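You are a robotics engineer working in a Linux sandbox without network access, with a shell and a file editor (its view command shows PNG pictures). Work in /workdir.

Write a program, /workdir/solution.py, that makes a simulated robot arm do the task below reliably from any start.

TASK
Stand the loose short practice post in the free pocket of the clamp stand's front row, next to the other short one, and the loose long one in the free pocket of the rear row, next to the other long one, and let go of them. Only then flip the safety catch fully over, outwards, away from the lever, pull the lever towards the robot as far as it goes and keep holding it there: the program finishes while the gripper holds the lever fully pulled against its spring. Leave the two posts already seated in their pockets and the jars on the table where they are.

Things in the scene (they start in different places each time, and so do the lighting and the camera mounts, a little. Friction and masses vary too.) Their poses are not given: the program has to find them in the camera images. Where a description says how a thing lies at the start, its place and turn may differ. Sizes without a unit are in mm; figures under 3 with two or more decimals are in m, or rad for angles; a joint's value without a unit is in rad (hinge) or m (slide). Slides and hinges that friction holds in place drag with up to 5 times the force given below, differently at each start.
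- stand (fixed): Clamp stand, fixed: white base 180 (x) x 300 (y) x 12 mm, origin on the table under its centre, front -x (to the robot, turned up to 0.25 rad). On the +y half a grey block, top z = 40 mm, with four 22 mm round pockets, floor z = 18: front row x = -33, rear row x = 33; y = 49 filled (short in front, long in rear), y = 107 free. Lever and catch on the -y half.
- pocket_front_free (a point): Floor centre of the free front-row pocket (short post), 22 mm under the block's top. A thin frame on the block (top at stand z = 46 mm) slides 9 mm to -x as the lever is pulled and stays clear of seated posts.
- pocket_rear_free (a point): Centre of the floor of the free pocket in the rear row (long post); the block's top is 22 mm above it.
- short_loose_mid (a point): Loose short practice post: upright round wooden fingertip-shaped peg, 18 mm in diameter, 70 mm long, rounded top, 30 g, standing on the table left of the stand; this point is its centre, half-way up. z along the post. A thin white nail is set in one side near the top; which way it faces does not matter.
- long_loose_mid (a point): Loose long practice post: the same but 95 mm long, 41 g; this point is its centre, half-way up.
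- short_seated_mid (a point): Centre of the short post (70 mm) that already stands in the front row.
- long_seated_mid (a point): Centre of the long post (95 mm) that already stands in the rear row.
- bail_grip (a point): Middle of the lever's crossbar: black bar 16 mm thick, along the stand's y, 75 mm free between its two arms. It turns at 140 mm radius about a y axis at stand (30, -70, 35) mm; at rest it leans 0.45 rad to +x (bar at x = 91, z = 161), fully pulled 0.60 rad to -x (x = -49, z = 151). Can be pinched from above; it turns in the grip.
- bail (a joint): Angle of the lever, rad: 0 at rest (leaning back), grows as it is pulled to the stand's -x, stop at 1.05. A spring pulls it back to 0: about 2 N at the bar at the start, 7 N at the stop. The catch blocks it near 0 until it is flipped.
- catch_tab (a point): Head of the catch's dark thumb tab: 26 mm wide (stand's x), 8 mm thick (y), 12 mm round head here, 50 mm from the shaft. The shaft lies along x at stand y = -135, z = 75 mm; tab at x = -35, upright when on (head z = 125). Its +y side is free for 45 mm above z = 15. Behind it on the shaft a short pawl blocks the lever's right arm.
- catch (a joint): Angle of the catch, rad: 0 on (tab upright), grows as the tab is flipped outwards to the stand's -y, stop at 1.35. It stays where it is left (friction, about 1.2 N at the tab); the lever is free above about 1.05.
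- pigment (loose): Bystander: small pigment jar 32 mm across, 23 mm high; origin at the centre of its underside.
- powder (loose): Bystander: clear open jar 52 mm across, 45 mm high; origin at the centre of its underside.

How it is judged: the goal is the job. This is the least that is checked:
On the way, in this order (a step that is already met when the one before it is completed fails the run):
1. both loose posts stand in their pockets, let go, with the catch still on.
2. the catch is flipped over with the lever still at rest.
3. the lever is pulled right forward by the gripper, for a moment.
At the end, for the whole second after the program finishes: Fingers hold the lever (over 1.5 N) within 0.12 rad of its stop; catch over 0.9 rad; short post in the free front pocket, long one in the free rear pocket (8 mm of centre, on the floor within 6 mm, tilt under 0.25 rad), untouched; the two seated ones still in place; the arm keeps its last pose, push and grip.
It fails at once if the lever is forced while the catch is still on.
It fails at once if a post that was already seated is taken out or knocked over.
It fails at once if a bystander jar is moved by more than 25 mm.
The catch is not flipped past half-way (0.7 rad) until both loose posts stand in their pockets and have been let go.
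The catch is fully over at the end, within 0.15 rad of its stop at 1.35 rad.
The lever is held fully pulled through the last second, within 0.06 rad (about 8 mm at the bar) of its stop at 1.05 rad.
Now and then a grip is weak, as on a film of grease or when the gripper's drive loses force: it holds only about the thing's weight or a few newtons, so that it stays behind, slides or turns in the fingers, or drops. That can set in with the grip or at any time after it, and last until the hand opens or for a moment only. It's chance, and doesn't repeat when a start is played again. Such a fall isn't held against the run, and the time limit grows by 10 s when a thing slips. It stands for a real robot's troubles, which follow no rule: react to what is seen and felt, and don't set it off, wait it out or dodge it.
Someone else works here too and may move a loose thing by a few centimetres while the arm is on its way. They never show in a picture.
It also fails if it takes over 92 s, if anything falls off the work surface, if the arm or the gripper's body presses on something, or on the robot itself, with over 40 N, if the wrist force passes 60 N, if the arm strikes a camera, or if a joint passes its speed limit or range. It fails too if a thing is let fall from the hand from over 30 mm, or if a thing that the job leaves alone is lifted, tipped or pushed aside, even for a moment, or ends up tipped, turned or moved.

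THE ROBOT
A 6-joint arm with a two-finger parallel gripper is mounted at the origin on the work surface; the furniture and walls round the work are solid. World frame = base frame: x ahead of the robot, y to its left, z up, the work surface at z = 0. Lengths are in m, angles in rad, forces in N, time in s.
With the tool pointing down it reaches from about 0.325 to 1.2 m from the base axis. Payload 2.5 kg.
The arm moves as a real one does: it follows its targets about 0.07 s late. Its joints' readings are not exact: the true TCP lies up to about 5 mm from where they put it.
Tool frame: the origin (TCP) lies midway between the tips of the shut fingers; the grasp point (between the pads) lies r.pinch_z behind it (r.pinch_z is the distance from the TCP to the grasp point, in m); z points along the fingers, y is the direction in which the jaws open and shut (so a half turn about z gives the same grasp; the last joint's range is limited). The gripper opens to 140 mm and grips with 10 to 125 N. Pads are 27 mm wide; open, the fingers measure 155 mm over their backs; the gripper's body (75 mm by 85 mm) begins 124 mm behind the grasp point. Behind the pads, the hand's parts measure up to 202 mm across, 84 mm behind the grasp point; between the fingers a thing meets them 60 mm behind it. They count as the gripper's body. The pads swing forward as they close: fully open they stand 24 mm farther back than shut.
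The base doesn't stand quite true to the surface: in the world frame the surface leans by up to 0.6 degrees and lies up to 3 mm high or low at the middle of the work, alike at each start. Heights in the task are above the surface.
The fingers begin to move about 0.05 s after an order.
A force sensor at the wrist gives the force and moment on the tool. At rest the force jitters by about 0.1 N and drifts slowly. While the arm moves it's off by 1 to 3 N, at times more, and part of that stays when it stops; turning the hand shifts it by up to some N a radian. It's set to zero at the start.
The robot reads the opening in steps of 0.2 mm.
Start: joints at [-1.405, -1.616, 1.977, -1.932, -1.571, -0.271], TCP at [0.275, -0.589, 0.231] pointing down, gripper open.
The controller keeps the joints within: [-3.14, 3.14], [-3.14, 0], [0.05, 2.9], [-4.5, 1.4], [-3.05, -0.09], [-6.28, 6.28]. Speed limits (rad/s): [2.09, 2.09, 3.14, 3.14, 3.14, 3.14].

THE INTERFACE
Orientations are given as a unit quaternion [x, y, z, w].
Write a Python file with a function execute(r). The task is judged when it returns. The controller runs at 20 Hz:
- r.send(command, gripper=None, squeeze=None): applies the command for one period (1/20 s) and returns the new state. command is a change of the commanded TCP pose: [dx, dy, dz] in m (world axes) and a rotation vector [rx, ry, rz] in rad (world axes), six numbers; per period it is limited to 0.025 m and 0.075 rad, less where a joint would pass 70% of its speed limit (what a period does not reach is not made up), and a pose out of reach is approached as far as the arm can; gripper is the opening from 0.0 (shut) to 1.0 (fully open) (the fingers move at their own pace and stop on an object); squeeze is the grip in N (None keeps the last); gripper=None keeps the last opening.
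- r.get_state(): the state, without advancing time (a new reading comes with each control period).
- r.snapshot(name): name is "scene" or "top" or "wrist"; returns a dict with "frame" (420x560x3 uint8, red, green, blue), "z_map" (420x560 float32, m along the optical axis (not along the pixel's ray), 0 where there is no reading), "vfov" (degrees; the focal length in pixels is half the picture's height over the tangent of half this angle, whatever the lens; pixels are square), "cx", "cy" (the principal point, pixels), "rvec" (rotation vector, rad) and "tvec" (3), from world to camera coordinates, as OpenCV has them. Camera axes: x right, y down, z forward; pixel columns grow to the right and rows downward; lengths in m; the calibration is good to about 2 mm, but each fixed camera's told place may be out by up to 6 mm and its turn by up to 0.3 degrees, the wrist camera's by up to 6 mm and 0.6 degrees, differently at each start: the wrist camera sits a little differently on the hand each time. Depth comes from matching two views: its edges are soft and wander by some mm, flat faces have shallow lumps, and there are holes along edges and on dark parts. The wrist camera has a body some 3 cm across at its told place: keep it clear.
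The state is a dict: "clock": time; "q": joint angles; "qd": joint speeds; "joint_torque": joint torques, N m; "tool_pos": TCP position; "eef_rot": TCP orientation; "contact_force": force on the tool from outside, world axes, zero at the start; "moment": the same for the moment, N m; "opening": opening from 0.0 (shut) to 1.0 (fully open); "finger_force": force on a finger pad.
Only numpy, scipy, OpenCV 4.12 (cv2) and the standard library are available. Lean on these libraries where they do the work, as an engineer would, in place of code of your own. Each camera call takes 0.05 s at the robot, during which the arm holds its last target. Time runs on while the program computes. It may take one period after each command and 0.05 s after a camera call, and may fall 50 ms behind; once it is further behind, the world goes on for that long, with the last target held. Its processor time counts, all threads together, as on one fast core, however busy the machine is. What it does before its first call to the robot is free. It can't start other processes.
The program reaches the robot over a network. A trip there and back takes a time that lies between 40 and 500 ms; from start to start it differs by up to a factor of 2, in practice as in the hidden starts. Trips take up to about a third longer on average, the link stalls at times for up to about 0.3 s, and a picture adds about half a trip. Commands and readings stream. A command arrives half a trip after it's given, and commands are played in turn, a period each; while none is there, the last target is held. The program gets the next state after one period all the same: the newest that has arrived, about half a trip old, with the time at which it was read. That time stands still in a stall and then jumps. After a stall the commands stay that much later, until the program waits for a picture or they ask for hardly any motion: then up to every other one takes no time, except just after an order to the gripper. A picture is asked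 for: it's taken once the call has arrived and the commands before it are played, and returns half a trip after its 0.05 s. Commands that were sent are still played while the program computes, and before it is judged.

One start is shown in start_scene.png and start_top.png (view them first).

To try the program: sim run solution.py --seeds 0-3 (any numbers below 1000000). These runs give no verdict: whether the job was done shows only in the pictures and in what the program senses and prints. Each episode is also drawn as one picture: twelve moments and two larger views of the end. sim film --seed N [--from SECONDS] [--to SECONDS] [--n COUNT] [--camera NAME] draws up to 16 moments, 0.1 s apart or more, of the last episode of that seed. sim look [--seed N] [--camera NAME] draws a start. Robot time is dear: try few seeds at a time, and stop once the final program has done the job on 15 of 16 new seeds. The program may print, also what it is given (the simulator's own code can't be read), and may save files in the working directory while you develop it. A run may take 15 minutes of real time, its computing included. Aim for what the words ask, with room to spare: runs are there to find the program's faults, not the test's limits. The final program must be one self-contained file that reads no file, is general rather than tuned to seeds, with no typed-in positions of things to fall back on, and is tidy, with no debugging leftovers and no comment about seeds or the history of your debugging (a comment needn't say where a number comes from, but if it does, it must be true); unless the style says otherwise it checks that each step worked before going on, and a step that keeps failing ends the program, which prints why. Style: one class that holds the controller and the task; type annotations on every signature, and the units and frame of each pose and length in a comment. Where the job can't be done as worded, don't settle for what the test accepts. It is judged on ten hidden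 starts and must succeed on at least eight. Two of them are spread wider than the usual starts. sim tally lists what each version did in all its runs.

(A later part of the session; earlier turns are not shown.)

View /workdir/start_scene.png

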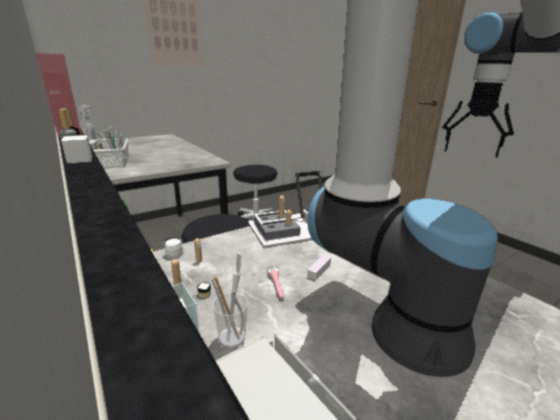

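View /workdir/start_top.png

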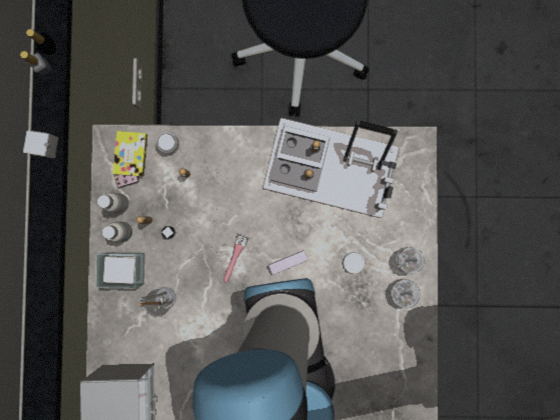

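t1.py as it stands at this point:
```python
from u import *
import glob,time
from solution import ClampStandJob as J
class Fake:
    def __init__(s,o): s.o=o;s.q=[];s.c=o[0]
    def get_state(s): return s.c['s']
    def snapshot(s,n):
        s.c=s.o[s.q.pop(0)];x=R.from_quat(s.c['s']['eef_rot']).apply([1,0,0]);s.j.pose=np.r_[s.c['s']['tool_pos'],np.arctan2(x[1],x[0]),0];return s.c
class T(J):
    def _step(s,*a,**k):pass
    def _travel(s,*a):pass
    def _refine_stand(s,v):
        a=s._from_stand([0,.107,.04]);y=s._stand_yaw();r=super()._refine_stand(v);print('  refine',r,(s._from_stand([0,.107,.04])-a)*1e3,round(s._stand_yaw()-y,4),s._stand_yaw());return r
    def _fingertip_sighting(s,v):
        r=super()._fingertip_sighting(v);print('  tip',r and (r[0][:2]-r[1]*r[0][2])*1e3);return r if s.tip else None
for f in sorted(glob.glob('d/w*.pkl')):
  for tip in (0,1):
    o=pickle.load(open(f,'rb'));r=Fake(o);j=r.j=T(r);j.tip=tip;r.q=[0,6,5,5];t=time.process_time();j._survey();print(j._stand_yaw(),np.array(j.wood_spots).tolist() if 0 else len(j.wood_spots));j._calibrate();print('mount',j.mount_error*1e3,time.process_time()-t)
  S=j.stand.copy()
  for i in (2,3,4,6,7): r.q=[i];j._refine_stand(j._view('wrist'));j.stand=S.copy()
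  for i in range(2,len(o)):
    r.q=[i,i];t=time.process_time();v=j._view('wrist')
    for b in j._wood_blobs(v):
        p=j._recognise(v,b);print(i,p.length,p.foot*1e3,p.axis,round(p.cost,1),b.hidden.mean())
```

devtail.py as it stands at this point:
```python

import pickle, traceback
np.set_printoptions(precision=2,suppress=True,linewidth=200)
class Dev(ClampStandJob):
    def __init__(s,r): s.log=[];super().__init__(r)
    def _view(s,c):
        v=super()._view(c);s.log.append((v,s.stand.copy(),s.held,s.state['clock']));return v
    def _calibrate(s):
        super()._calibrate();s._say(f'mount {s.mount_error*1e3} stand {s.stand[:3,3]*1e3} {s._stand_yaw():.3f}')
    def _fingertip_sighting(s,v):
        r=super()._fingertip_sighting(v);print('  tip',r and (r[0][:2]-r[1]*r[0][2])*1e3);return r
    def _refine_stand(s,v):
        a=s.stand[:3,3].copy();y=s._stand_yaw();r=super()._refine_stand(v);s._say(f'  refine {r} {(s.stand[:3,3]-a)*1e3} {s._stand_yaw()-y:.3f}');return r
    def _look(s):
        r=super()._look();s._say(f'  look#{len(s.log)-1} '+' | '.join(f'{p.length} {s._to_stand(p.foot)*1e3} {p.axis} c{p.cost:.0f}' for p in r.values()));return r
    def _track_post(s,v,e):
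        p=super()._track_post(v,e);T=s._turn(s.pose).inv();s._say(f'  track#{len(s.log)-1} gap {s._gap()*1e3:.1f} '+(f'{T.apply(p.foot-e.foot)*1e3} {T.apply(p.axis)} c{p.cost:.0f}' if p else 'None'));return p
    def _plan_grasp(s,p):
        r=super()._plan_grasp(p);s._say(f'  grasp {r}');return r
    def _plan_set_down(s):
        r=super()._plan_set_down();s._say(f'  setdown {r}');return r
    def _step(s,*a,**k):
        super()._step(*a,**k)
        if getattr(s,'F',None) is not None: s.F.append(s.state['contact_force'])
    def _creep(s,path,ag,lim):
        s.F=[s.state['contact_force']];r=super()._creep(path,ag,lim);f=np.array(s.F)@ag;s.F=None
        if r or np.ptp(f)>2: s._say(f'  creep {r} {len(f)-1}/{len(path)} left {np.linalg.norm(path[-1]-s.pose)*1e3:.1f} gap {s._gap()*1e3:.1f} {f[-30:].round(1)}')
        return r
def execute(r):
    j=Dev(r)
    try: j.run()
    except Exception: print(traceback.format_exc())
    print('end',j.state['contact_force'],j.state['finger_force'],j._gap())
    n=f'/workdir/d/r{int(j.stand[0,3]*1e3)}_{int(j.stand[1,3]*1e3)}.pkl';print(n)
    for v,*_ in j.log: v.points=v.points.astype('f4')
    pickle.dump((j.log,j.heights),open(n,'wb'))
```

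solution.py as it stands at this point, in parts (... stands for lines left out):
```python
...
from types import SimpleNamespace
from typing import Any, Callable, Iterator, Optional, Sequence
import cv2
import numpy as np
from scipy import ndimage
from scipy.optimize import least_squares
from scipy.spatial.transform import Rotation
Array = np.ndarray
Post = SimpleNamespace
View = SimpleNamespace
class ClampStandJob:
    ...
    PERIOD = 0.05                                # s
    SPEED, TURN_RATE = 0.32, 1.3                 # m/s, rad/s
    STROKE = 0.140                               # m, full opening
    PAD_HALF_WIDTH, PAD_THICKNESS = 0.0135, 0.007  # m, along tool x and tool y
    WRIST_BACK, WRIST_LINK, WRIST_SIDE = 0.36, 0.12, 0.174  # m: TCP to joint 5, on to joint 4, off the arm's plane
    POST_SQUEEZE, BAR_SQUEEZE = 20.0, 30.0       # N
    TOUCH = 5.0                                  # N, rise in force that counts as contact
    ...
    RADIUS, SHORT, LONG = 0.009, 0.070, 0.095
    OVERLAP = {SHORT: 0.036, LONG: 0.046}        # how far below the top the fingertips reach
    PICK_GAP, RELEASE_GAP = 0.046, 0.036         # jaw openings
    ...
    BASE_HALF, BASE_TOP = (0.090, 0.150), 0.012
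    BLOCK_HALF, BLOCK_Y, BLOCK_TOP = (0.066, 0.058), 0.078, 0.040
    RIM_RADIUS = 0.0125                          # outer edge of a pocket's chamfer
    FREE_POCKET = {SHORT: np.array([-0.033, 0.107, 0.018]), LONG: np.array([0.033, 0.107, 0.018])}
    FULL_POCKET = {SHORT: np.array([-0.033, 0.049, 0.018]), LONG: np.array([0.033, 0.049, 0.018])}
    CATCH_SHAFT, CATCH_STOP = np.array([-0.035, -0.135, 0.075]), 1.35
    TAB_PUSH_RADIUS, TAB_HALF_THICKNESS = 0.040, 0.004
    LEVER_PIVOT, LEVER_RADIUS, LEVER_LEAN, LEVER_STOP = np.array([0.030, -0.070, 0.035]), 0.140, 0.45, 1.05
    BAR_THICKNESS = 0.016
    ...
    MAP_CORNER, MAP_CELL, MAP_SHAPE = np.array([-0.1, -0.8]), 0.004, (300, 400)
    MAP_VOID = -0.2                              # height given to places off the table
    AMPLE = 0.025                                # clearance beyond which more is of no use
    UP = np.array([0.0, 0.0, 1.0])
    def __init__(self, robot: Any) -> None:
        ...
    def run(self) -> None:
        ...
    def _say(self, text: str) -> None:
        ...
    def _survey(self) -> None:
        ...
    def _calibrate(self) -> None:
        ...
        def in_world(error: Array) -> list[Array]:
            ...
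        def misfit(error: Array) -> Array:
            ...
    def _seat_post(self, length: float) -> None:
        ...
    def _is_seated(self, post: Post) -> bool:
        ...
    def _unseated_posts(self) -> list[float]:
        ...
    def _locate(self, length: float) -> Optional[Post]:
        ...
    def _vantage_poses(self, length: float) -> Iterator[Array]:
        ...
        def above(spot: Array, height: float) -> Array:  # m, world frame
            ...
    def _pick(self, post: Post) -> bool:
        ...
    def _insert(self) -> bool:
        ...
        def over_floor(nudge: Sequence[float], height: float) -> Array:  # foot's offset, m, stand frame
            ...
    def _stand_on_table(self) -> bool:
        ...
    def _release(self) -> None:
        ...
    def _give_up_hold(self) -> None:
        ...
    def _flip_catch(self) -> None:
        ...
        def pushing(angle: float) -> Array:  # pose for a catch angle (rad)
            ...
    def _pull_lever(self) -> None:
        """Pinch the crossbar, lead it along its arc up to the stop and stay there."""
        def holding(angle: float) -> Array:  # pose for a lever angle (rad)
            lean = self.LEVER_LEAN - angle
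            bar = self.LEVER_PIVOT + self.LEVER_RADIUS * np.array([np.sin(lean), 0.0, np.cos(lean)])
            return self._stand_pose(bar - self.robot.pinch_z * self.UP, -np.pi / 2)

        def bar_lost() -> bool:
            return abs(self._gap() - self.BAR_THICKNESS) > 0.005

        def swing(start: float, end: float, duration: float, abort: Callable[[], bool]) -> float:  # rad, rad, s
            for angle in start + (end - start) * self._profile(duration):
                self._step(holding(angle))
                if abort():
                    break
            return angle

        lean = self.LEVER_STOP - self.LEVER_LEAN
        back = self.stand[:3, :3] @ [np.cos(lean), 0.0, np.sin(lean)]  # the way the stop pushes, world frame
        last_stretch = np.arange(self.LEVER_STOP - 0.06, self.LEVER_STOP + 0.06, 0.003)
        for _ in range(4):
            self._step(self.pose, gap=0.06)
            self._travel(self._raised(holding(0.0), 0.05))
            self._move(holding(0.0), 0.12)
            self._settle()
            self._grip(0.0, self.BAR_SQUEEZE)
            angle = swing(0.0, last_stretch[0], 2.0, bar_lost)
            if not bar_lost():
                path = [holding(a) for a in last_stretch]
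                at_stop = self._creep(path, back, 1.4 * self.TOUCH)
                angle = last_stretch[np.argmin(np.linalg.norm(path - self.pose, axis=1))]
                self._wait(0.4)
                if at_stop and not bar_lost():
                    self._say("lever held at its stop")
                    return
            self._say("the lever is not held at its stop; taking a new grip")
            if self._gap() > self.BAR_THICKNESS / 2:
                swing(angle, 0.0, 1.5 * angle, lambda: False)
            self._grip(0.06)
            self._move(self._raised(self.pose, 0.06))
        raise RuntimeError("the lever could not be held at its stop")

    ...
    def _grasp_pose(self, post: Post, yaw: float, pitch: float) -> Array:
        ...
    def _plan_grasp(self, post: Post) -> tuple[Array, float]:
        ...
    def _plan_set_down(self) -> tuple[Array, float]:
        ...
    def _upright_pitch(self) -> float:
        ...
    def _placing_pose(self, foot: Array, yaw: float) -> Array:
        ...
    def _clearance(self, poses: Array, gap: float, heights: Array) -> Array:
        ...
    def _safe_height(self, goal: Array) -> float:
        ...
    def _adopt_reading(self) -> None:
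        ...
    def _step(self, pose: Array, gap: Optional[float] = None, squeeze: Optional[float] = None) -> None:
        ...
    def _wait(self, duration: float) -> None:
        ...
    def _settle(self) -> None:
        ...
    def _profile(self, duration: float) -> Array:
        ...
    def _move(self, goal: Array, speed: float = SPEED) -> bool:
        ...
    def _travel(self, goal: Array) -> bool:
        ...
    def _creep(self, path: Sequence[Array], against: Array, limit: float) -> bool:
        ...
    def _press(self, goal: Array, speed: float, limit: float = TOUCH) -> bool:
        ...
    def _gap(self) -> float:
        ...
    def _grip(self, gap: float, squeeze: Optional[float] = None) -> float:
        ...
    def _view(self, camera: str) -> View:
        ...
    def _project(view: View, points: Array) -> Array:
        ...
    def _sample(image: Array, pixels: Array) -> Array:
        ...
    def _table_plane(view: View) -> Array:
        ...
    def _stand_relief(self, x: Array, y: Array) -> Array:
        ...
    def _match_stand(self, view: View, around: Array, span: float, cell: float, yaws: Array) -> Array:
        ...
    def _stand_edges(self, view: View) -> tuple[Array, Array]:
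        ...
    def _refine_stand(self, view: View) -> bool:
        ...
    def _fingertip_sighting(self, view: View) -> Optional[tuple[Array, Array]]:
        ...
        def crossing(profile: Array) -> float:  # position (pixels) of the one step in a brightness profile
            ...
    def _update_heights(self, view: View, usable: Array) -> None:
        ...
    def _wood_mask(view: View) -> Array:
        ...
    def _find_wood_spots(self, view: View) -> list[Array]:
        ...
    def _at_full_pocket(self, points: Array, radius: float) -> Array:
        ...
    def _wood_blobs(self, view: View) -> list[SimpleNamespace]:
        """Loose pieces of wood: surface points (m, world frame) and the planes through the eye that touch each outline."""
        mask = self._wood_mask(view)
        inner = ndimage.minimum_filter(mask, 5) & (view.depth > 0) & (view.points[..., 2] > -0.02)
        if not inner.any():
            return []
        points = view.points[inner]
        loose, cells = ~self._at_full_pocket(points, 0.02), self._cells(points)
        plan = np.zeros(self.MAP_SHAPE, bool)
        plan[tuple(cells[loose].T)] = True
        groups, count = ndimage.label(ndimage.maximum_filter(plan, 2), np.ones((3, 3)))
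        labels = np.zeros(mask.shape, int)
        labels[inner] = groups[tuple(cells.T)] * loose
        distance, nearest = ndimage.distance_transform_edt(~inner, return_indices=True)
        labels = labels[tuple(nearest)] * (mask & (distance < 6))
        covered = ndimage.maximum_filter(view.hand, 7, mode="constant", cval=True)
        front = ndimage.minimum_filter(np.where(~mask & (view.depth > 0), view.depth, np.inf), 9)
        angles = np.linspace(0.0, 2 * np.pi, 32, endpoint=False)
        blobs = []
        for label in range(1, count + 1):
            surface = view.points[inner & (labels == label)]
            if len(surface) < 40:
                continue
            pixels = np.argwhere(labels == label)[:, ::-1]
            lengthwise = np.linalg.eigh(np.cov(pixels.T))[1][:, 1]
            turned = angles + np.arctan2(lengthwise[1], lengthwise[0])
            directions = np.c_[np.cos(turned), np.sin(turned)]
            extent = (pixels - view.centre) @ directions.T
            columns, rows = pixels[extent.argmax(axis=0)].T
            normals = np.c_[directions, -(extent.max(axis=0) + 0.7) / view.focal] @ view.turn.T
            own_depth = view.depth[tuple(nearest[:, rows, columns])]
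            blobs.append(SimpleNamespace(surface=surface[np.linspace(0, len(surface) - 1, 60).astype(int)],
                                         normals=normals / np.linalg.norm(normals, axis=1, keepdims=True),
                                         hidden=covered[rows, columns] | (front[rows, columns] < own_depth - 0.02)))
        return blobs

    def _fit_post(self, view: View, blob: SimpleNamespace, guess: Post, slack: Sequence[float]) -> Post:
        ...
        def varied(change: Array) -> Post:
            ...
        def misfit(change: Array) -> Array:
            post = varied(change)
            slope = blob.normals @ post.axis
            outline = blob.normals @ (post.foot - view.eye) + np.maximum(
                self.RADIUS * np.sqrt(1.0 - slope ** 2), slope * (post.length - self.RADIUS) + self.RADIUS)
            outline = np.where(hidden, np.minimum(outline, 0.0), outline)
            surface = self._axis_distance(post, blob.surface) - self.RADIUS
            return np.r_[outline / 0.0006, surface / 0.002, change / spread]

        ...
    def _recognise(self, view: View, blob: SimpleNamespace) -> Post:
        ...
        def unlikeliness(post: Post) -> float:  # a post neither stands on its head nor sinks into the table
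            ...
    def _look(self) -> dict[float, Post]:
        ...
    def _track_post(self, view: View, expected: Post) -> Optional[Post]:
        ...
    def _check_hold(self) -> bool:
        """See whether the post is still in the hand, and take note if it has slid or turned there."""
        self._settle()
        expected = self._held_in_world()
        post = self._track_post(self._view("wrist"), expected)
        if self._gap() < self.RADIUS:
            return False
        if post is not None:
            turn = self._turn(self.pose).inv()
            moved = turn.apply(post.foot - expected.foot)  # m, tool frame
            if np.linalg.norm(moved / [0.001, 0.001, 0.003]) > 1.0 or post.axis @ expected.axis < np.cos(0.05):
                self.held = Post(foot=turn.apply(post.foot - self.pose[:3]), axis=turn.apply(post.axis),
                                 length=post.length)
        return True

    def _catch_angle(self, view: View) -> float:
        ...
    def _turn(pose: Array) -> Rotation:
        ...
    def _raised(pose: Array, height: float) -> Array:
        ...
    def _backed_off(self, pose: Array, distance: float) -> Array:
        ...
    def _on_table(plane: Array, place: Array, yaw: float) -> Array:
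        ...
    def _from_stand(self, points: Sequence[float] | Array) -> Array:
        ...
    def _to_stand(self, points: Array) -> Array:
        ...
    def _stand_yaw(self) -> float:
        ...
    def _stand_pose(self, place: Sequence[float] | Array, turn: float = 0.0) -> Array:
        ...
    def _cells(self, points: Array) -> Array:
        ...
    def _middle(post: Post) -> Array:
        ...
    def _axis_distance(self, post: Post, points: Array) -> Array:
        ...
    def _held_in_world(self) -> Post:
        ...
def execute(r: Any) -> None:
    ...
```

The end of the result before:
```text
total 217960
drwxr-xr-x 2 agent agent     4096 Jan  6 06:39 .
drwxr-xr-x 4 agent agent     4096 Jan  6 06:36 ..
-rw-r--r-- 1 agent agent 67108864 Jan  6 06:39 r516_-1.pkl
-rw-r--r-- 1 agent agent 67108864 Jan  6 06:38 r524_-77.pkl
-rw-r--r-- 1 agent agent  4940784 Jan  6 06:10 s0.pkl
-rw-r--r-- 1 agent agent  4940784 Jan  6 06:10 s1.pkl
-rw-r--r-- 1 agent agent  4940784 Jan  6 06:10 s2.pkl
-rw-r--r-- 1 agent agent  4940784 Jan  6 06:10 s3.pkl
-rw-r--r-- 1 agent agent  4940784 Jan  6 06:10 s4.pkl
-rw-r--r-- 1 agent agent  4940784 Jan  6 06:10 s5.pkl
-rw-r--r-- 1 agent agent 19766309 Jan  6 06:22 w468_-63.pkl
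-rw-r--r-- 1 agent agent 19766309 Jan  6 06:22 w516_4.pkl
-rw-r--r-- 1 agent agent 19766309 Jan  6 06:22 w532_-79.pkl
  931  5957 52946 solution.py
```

```bash
cd /workdir; python3 - <<'E'
s=open('solution.py').read()
def rep(a,b):
    global s
    assert s.count(a)==1,a
    s=s.replace(a,b)
rep("self.LEVER_STOP - 0.06, self.LEVER_STOP + 0.06, 0.003","self.LEVER_STOP - 0.05, self.LEVER_STOP + 0.11, 0.003")
rep("self._creep(path, back, 1.4 * self.TOUCH)","self._creep(path, back, self.TOUCH)")
rep("""        inner = ndimage.minimum_filter(mask, 5) & (view.depth > 0) & (view.points[..., 2] > -0.02)
""","""        smooth = ndimage.morphological_gradient(view.depth, 3) < 0.012
        inner = ndimage.minimum_filter(mask, 5) & smooth & (view.depth > 0) & (view.points[..., 2] > -0.02)
""")
rep("""        labels = labels[tuple(nearest)] * (mask & (distance < 6))
        covered = ndimage.maximum_filter(view.hand, 7, mode="constant", cval=True)
""","""        patches = ndimage.label(mask)[0]
        labels = labels[tuple(nearest)] * ((patches == patches[tuple(nearest)]) & (distance < 16))
        covered = ndimage.maximum_filter(view.hand, 7, mode="constant", cval=True)
""")
rep("""            own_depth = view.depth[tuple(nearest[:, rows, columns])]
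""","""            behind = front[rows, columns] < view.depth[tuple(nearest[:, rows, columns])] - 0.02
            on_wood = ndimage.maximum_filter(mask & (labels != label), 3)[rows, columns]
""")
rep("hidden=covered[rows, columns] | (front[rows, columns] < own_depth - 0.02)))","hidden=covered[rows, columns] | behind, weights=np.where(on_wood, 0.1, 1.0)))")
rep("np.r_[outline / 0.0006,","np.r_[blob.weights * outline / 0.0006,")
rep("moved / [0.001, 0.001, 0.003]","moved / [0.0012, 0.0012, 0.004]")
open('solution.py','w').write(s)
s=open('devtail.py').read()
rep("v.points=v.points.astype('f4')","v.points=None;v.depth=(v.depth*2e4).clip(0,65535).astype('u2');v.valid=None;v.hand=np.packbits(v.hand)")
rep("(j.log,j.heights)","(j.log[:50],j.heights)")
open('devtail.py','w').write(s)
E
python3 t1.py | grep '^[0-9]* 0\.0' | awk '$NF<0.3'; cat solution.py devtail.py > dev.py; time sim run dev.py --seeds 2-5
```

```text
5 0.095 [547.9078 200.3517  -1.4943] [ 0.0015 -0.0046  1.    ] 10.7 0.0
7 0.095 [549.8939 198.9403  -1.79  ] [ 0.0013 -0.0043  1.    ] 7.4 0.0
8 0.07 [474.5158 325.3749  -0.7298] [ 0.0019 -0.0044  1.    ] 9.3 0.15625
8 0.095 [546.1293 200.8361  -1.8175] [ 0.0024 -0.0038  1.    ] 16.2 0.0
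9 0.095 [546.2812 200.5261  -1.8581] [ 0.0026 -0.004   1.    ] 13.5 0.0
10 0.07 [490.2141 316.1079  -1.5298] [ 0.0021 -0.0039  1.    ] 18.3 0.0
10 0.095 [545.0014 200.238   -1.9627] [ 0.0016 -0.0028  1.    ] 19.5 0.0
11 0.07 [490.6543 315.7813  -1.8511] [ 0.0023 -0.004   1.    ] 20.7 0.0
11 0.095 [545.3263 200.0615  -2.3229] [ 0.0017 -0.0032  1.    ] 12.5 0.0
3 0.07 [377.0276 259.2055   1.4546] [ 0.0041 -0.0054  1.    ] 16.4 0.0
5 0.07 [377.2194 259.0349   1.5275] [ 0.0041 -0.0053  1.    ] 12.7 0.0
7 0.07 [378.2809 258.8349  -0.0948] [ 0.0039 -0.0051  1.    ] 15.2 0.0
8 0.07 [376.5204 259.4483   0.4539] [ 0.004 -0.005  1.   ] 15.2 0.1875
8 0.095 [417.5475 300.6294   0.4712] [ 0.0042 -0.005   1.    ] 14.6 0.0
9 0.095 [417.9802 300.4111   0.5288] [ 0.0044 -0.0048  1.    ] 10.7 0.0
10 0.07 [376.7154 259.767    0.9137] [ 0.0042 -0.0049  1.    ] 16.2 0.0
10 0.095 [417.6282 300.5019   0.3329] [ 0.0039 -0.0053  1.    ] 13.5 0.0
11 0.07 [377.1993 259.4348   0.5146] [ 0.0041 -0.0049  1.    ] 12.6 0.0
11 0.095 [418.0767 300.1978   0.658 ] [ 0.0041 -0.0056  1.    ] 12.5 0.0
2 0.095 [507.1096 157.711    0.1885] [ 0.0026 -0.0064  1.    ] 12.4 0.0
3 0.095 [506.8103 157.4051  -0.3584] [ 0.0027 -0.0065  1.    ] 7.3 0.0
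4 0.095 [506.9852 156.9202  -0.3169] [ 0.0029 -0.0065  1.    ] 7.7 0.0
5 0.095 [506.7907 157.136   -0.2767] [ 0.003  -0.0063  1.    ] 7.8 0.0
6 0.095 [506.9463 155.4083  -0.2674] [ 0.0032 -0.0061  1.    ] 10.2 0.15625
7 0.095 [508.2037 155.6368  -1.0046] [ 0.0027 -0.0062  1.    ] 9.0 0.0
8 0.07 [495.376  270.2464   0.2173] [ 0.0028 -0.0063  1.    ] 11.2 0.0
8 0.095 [506.4892 156.9105  -0.4916] [ 0.0028 -0.0059  1.    ] 8.4 0.0
9 0.07 [495.82   269.8604   0.3094] [ 0.0027 -0.0063  1.    ] 6.9 0.0
9 0.095 [506.6702 156.4957  -1.2721] [ 0.0029 -0.0059  1.    ] 11.2 0.0
10 0.07 [495.4057 270.0455  -0.4574] [ 0.0027 -0.0059  1.    ] 9.8 0.0
10 0.095 [506.1972 156.6773  -1.1194] [ 0.0028 -0.0057  1.    ] 10.3 0.0
11 0.07 [495.546  269.6593  -0.3087] [ 0.0029 -0.006   1.    ] 9.7 0.0
11 0.095 [506.3903 156.2133  -1.5233] [ 0.0027 -0.0057  1.    ] 10.9 0.0
seed 2: ran (48.12 s, 0.94 s of it while the program computed)
  peaks (forces smoothed over 0.04 s; joint_speed as a share of its limit): {'wrist_N': 23.22, 'joint_speed': 0.46}; upsets: ['short_loose was moved 19 mm at 7.4 s']
  printed:
    [  3.1 s]   refine True [-1.36 -1.79  0.  ] 0.004
    [  5.2 s]   refine True [-1.46  0.49  0.  ] 0.004
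      tip [-1.87 -4.96]
      tip [-1.88 -4.84]
    [  5.4 s]   refine True [ 0.05  0.12 -0.54] 0.000
    [  5.4 s] mount [-0.93 -4.68 -0.75  1.24 -4.62 -2.97] stand [469.82 -69.73   0.65] -0.212
    [  6.8 s]   look#4 0.07 [-77.12 387.1   -0.15] [ 0. -0.  1.] c13
    [  6.8 s]   grasp (array([ 0.48,  0.32,  0.04, -0.17,  0.  ]), 0.046)
    [  8.4 s]   look#5 0.07 [-59.71 381.04  -0.96] [ 0. -0.  1.] c13 | 0.095 [ 18.38 279.31  -0.8 ] [ 0. -0.  1.] c12
    [  8.4 s]   grasp (array([ 0.49,  0.32,  0.03, -0.35,  0.  ]), 0.046)
    [  9.6 s]   look#6 0.07 [-59.65 381.05  -0.81] [ 0. -0.  1.] c13 | 0.095 [ 18.4  279.5   -0.72] [ 0. -0.  1.] c11
    [ 11.4 s]   track#7 gap 46.0 [-0.45 -0.12  0.77] [ 0.01  0.   -1.  ] c5
    [ 12.5 s]   track#8 gap 16.6 [-0.53 -0.15  0.88] [ 0.02 -0.   -1.  ] c3
    [ 15.1 s]   track#9 gap 16.6 [-0.43 -0.12  0.59] [ 0.02  0.   -1.  ] c3
    [ 16.0 s]   track#10 gap 16.6 [-0.5  -0.19  0.72] [ 0.02  0.   -1.  ] c5
    [ 19.3 s]   look#11 0.07 [-32.93 107.15  17.27] [ 0.01 -0.01  1.  ] c9
    [ 19.3 s] short post seated
    [ 20.9 s]   look#12 0.095 [ 18.96 280.12  -0.26] [ 0. -0.  1.] c16 | 0.07 [-36.06 104.41  17.57] [0.04 0.05 1.  ] c7
    [ 20.9 s]   grasp (array([ 0.55,  0.2 ,  0.05, -0.17,  0.  ]), 0.046)
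    [ 22.0 s]   look#13 0.095 [ 19.27 280.    -0.37] [ 0. -0.  1.] c10 | 0.07 [-35.05 106.87  17.25] [0.02 0.01 1.  ] c7
    [ 23.9 s]   track#14 gap 46.0 [-0.48  0.08  1.08] [ 0.01  0.   -1.  ] c5
    [ 25.2 s]   track#15 gap 17.0 [-0.43 -0.01  0.86] [ 0.01  0.   -1.  ] c4
    [ 27.7 s]   track#16 gap 16.6 [-0.45 -0.13  5.23] [ 0.    0.01 -1.  ] c2
    [ 28.6 s]   track#17 gap 16.6 [ 0.    0.05 -0.31] [ 0. -0. -1.] c3
    [ 31.7 s]   look#18 0.07 [-33.39 107.35  17.3 ] [0.02 0.   1.  ] c9 | 0.095 [ 32.45 107.06  17.68] [ 0.02 -0.01  1.  ] c5
    [ 31.7 s] long post seated
    [ 32.8 s]   look#19 0.095 [ 33.76 105.83  17.68] [-0.  0.  1.] c7 | 0.07 [-32.54 107.1   17.7 ] [ 0.01 -0.    1.  ] c5
    [ 34.2 s]   refine True [2.19 0.79 0.38] 0.004
    [ 37.8 s]   creep True 26/33 left 4.0 gap -0.0 [ 4.9  4.7  4.7  4.8  4.9  4.8  4.8  4.6  4.8  4.8  4.9  4.8  4.9  4.6  4.6  4.7  4.9  4.8  4.8  4.8  4.9  5.1  5.   5.   5.   5.  12.9]
    [ 39.2 s] catch seen at 1.36 rad
    [ 46.4 s]   creep True 26/54 left 12.2 gap 14.3 [10.7 10.  10.   9.5 10.1 10.3 10.5 10.3 10.3 10.2 10.2 10.6 10.5 10.5 10.3  9.9 10.5 10.4 10.2 10.4 10.3 10.3 10.4 10.7 12.4 13.8 15.9]
    [ 46.8 s] lever held at its stop
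    end [14.88 -3.54 14.52] 34.32531416416168 0.01428
    /workdir/d/r472_-68.pkl
seed 3: ran (45.38 s, 0.78 s of it while the program computed)
  peaks (forces smoothed over 0.04 s; joint_speed as a share of its limit): {'wrist_N': 29.35, 'joint_speed': 0.46}; upsets: ['short_loose was moved 25 mm at 2.3 s']
  printed:
    [  2.8 s]   refine True [-1.48 -1.14 -0.01] -0.010
    [  4.8 s]   refine True [0.47 0.71 0.  ] 0.015
      tip [-0.34 -1.76]
      tip [-0.36 -1.51]
    [  5.0 s]   refine True [0.79 0.33 0.25] 0.006
    [  5.0 s] mount [-1.11 -0.85  2.64  2.59  2.62 -0.02] stand [ 491.82 -166.82    2.34] 0.050
    [  6.5 s]   look#4 0.095 [ 32.67 417.04  -0.66] [ 0. -0.  1.] c13 | 0.07 [  4.9  352.61  -0.55] [ 0. -0.  1.] c11
    [  6.5 s]   grasp (array([0.48, 0.19, 0.04, 0.52, 0.  ]), 0.046)
    [  8.0 s]   look#5 0.095 [ 33.02 416.66  -0.75] [ 0. -0.  1.] c11 | 0.07 [  4.9  352.43  -1.32] [ 0. -0.  1.] c10
    [  9.7 s]   track#6 gap 46.0 [-0.13  0.38  0.44] [ 0.01  0.01 -1.  ] c2
    [ 10.9 s]   track#7 gap 16.6 [-0.06  0.19  0.64] [ 0.01  0.   -1.  ] c3
    [ 13.2 s]   track#8 gap 17.6 [-0.18  0.15  0.72] [ 0.01  0.   -1.  ] c3
    [ 14.0 s]   track#9 gap 16.3 [-0.37  0.03  3.02] [ 0.01  0.   -1.  ] c3
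    [ 15.7 s]   creep True 12/13 left 0.7 gap 16.3 [-0.1  0.1 -0.5 -0.5 -0.5 -0.3 -0.5 -0.6 -0.6 -0.5 -0.9 -0.2 20.5]
    [ 16.9 s]   look#10 0.07 [-33.44 106.76  17.47] [ 0.03 -0.    1.  ] c6
    [ 16.9 s] short post seated
    [ 18.6 s]   look#11 0.095 [ 32.19 417.37  -1.22] [ 0. -0.  1.] c11
    [ 18.6 s]   grasp (array([0.5 , 0.25, 0.05, 0.  , 0.  ]), 0.046)
    [ 19.5 s]   look#12 0.095 [ 32.44 417.2   -1.19] [ 0. -0.  1.] c9
    [ 20.8 s]   creep False 18/18 left 0.0 gap 46.0 [-0.5 -0.1  1.5  0.4 -0.3 -0.9 -0.6 -0.4 -0.3 -0.6 -0.3 -0.3 -0.1  0.7  0.   0.4 -0.3 -0.4 -0.5]
    [ 21.3 s]   track#13 gap 46.0 [-0.08  0.16  0.72] [ 0.01  0.01 -1.  ] c3
    [ 22.4 s]   track#14 gap 16.8 [-0.01  0.08  0.89] [ 0.01  0.   -1.  ] c2
    [ 25.4 s]   track#15 gap 16.8 [-0.15  0.02  0.89] [ 0.01  0.   -1.  ] c2
    [ 26.1 s]   track#16 gap 16.8 [-0.34 -0.06  0.98] [ 0.01  0.   -1.  ] c2
    [ 29.1 s]   look#17 0.095 [ 33.24 107.    17.42] [ 0.01 -0.    1.  ] c7 | 0.07 [-33.62 107.42  17.51] [ 0.03 -0.01  1.  ] c5
    [ 29.1 s] long post seated
    [ 30.1 s]   look#18 0.095 [ 33.25 106.32  17.39] [ 0. -0.  1.] c7 | 0.07 [-31.52 106.75  17.61] [-0.01 -0.01  1.  ] c4
    [ 31.6 s]   refine True [0.37 0.46 0.66] -0.006
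    [ 35.3 s]   creep True 28/33 left 2.0 gap -0.0 [ 5.2  5.5  5.5  5.7  5.7  5.6  5.7  5.5  5.3  5.5  5.2  5.6  5.5  5.3  5.2  5.6  5.3  5.2  5.4  5.4  5.6  5.5  5.   5.3  5.4  5.2  6.8 11.9 16. ]
    [ 36.5 s] catch seen at 1.36 rad
    [ 43.6 s]   creep True 28/54 left 10.9 gap 14.3 [ 9.9 10.  10.8 11.1 11.2 10.4 11.  10.9 10.3 11.1 11.1 11.3 11.  10.9 10.8 10.9 11.  10.4 11.2 11.3 11.2 11.9 10.9 10.6 10.8 10.6 11.  13.8 15.9]
    [ 44.0 s] lever held at its stop
    end [12.88  5.49 15.57] 35.00021517276764 0.01428
    /workdir/d/r492_-166.pkl
seed 4: ran (48.9 s, 0.68 s of it while the program computed)
  peaks (forces smoothed over 0.04 s; joint_speed as a share of its limit): {'wrist_N': 28.12, 'joint_speed': 0.44}
  printed:
    [  3.2 s]   refine True [ 1.18 -1.86 -0.01] 0.013
    [  5.5 s]   refine True [ 0.14 -1.26 -0.01] 0.002
      tip None
      tip [-0.57  1.34]
    [  5.7 s]   refine True [ 0.21 -0.27 -0.02] 0.002
    [  5.7 s] mount [-0.76  1.81 -3.51  3.46  0.53 -1.27] stand [537.91 -51.79  -1.03] -0.203
    [  7.1 s]   look#4 0.095 [-90.88 361.    -0.05] [ 0. -0.  1.] c9 | 0.07 [-201.49  216.43   -0.32] [ 0. -0.  1.] c8
    [  7.1 s]   grasp (array([ 0.38,  0.2 ,  0.03, -0.17,  0.  ]), 0.046)
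    [  8.3 s]   look#5 0.07 [-201.04  216.23   -0.1 ] [ 0. -0.  1.] c8
    [ 10.1 s]   track#6 gap 46.0 [-0.26 -0.    0.38] [ 0.01  0.   -1.  ] c3
    [ 11.2 s]   track#7 gap 16.6 [-0.15 -0.03  0.32] [ 0.01  0.   -1.  ] c4
    [ 13.9 s]   track#8 gap 16.6 [-0.3   0.01  0.63] [ 0.01  0.01 -1.  ] c4
    [ 14.7 s]   track#9 gap 16.6 [-0.29 -0.01  0.41] [ 0.01  0.   -1.  ] c3
    [ 17.8 s]   look#10 0.07 [-31.91 107.05  18.04] [ 0.01 -0.    1.  ] c5
    [ 17.8 s] short post seated
    [ 19.6 s]   look#11 0.095 [-91.15 360.16  -0.26] [ 0. -0.  1.] c10
    [ 19.6 s]   grasp (array([ 0.52,  0.32,  0.05, -0.17,  0.  ]), 0.046)
    [ 20.7 s]   look#12 0.095 [-90.89 360.01  -0.27] [ 0. -0.  1.] c8
    [ 22.0 s]   creep False 18/18 left 0.0 gap 46.0 [-0.3  0.3  1.6  0.9  0.2 -0.3  0.4  0.4  0.4 -0.2  0.5  0.   0.3 -0.5  0.1 -0.2  0.1  0.9  0.9]
    [ 22.6 s]   track#13 gap 46.0 [-0.21  0.02  0.53] [ 0.01  0.   -1.  ] c4
    [ 23.7 s]   track#14 gap 17.0 [-0.18  0.08  0.65] [ 0.01  0.   -1.  ] c4
    [ 26.5 s]   track#15 gap 17.0 [-0.24  0.08  0.16] [ 0.  0. -1.] c2
    [ 27.3 s]   track#16 gap 17.0 [-0.39  0.    0.49] [ 0.01  0.   -1.  ] c3
    [ 30.3 s]   look#17 0.07 [-33.52 106.68  17.84] [ 0.02 -0.    1.  ] c5 | 0.095 [ 33.89 107.17  18.  ] [ 0.01 -0.01  1.  ] c3
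    [ 30.3 s] long post seated
    [ 32.7 s]   look#18 0.07 [-32.63 107.44  17.86] [ 0.01 -0.01  1.  ] c7 | 0.095 [ 34.45 106.73  18.2 ] [ 0. -0.  1.] c7
    [ 35.0 s]   refine True [0.23 1.52 0.51] 0.002
    [ 38.5 s]   creep True 22/33 left 5.2 gap -0.0 [0.6 0.6 0.6 0.4 0.7 0.3 0.7 0.8 0.9 0.7 0.8 0.4 0.8 0.6 0.8 1.1 0.9 1.  0.9 1.  0.8 2.9 8.5]
    [ 39.8 s] catch seen at 1.35 rad
    [ 47.1 s]   creep True 27/54 left 11.3 gap 14.3 [ 9.5 10.3 10.5 10.8 10.8 11.  10.7 10.4 10.3 10.2 10.4 10.6 10.6 10.1 10.6 10.6 10.5 10.5 10.5 10.1 10.5 10.8 10.4 10.5 11.8 13.4 15.1 16.4]
    [ 47.5 s] lever held at its stop
    end [15.8   4.54 14.86] 34.66698199510574 0.01428
    /workdir/d/r538_-50.pkl
seed 5: ran (48.98 s, 0.87 s of it while the program computed)
  peaks (forces smoothed over 0.04 s; joint_speed as a share of its limit): {'wrist_N': 39.9, 'joint_speed': 0.52}
  printed:
    [  3.3 s]   refine True [ 0.65 -2.   -0.01] 0.004
    [  5.4 s]   refine True [ 1.75  0.12 -0.01] 0.013
      tip [-2.15  3.83]
      tip [-2.11  3.87]
    [  5.7 s]   refine True [ 0.17  0.13 -0.25] 0.002
    [  5.7 s] mount [-1.84  3.77  0.11 -0.19 -1.83 -2.35] stand [531.15 -18.74  -0.65] -0.101
    [  6.9 s]   look#4 0.095 [-23.99 241.98  -0.23] [ 0. -0.  1.] c8
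    [  8.8 s]   look#5 0.07 [-196.63  360.96   -0.45] [ 0. -0.  1.] c13
    [  8.8 s]   grasp (array([ 0.37,  0.36,  0.03, -1.05,  0.  ]), 0.046)
    [ 11.2 s]   look#6 0.07 [-196.08  361.13   -0.86] [ 0. -0.  1.] c10
    [ 12.3 s]   creep False 15/15 left 0.0 gap 46.0 [-0.2  0.2  1.8  0.   0.2  0.7 -0.  -0.1 -0.1  0.2  0.3  0.8  0.6  0.2  0.1  0.2]
    [ 12.9 s]   track#7 gap 46.0 [-0.49 -0.2   0.45] [ 0.02  0.   -1.  ] c4
    [ 14.1 s]   track#8 gap 16.8 [-0.43 -0.19  0.38] [ 0.02  0.   -1.  ] c4
    [ 17.3 s]   track#9 gap 16.8 [-0.47 -0.12  0.65] [ 0.01  0.   -1.  ] c5
    [ 18.2 s]   track#10 gap 16.8 [-0.61 -0.13  0.66] [ 0.02  0.   -1.  ] c6
    [ 21.2 s]   look#11 0.095 [-22.47 241.94  -0.03] [ 0. -0.  1.] c10 | 0.07 [-32.95 107.43  17.86] [ 0.02 -0.01  1.  ] c6
    [ 21.2 s] short post seated
    [ 22.6 s]   look#12 0.095 [-24.08 242.16  -0.36] [ 0. -0.  1.] c10 | 0.07 [-34.44 106.33  17.8 ] [0.02 0.02 1.  ] c5
    [ 22.6 s]   grasp (array([0.53, 0.22, 0.05, 0.  , 0.  ]), 0.046)
    [ 23.5 s]   look#13 0.095 [-23.62 241.88  -0.38] [ 0. -0.  1.] c8 | 0.07 [-34.16 107.43  17.59] [ 0.01 -0.    1.  ] c7
    [ 24.8 s]   creep False 18/18 left 0.0 gap 46.0 [-0.3  0.   1.5  1.3  0.1 -0.3 -0.  -0.1  0.4  0.1  0.3 -0.8 -0.5 -0.3 -0.1 -0.7 -0.1 -0.8 -0.3]
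    [ 25.4 s]   track#14 gap 46.0 [-0.11  0.21  0.32] [ 0.01  0.   -1.  ] c4
    [ 26.6 s]   track#15 gap 17.0 [-0.06  0.11  0.72] [ 0.01  0.   -1.  ] c4
    [ 28.8 s]   track#16 gap 17.0 [-0.07  0.14  0.26] [ 0.  0. -1.] c3
    [ 29.6 s]   track#17 gap 17.0 [-0.14  0.09  0.55] [ 0.01  0.   -1.  ] c2
    [ 32.7 s]   look#18 0.095 [ 33.54 107.1   17.93] [ 0.01 -0.    1.  ] c5 | 0.07 [-34.7 107.9  17.9] [ 0.04 -0.01  1.  ] c5
    [ 32.7 s] long post seated
    [ 33.7 s]   look#19 0.07 [-32.7  107.34  17.36] [ 0.01 -0.01  1.  ] c9 | 0.095 [ 34.07 106.08  17.93] [ 0. -0.  1.] c6
    [ 35.2 s]   refine True [0.25 1.11 0.65] -0.015
    [ 38.8 s]   creep True 24/33 left 3.6 gap -0.0 [ 2.2  2.1  2.   1.6  1.6  1.3  1.3  1.4  1.7  1.4  1.3  1.6  1.2  1.6  1.3  1.2  1.2  1.3  1.4  1.2  1.4  1.2  1.6  6.9 11.8]
    [ 40.2 s] catch seen at 1.36 rad
    [ 47.2 s]   creep True 25/54 left 12.2 gap 14.3 [10.5 10.6 10.5 10.8 11.  10.9 10.6 11.4 10.9 11.1 10.9 10.7 11.  10.7 10.8 11.  10.9 11.1 10.9 10.7 11.2 11.1 11.1 13.5 15.2 16.8]
    [ 47.6 s] lever held at its stop
    end [14.88 -6.78 12.62] 34.056615858839905 0.01428
    /workdir/d/r531_-17.pkl
seed 2 drawn, picture: /workdir/pics/film_15_2.png
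seed 3 drawn, picture: /workdir/pics/film_15_3.png
seed 4 drawn, picture: /workdir/pics/film_15_4.png
seed 5 drawn, picture: /workdir/pics/film_15_5.png
4 run

real	2m37.379s
user	0m0.054s
sys	0m0.017s
```

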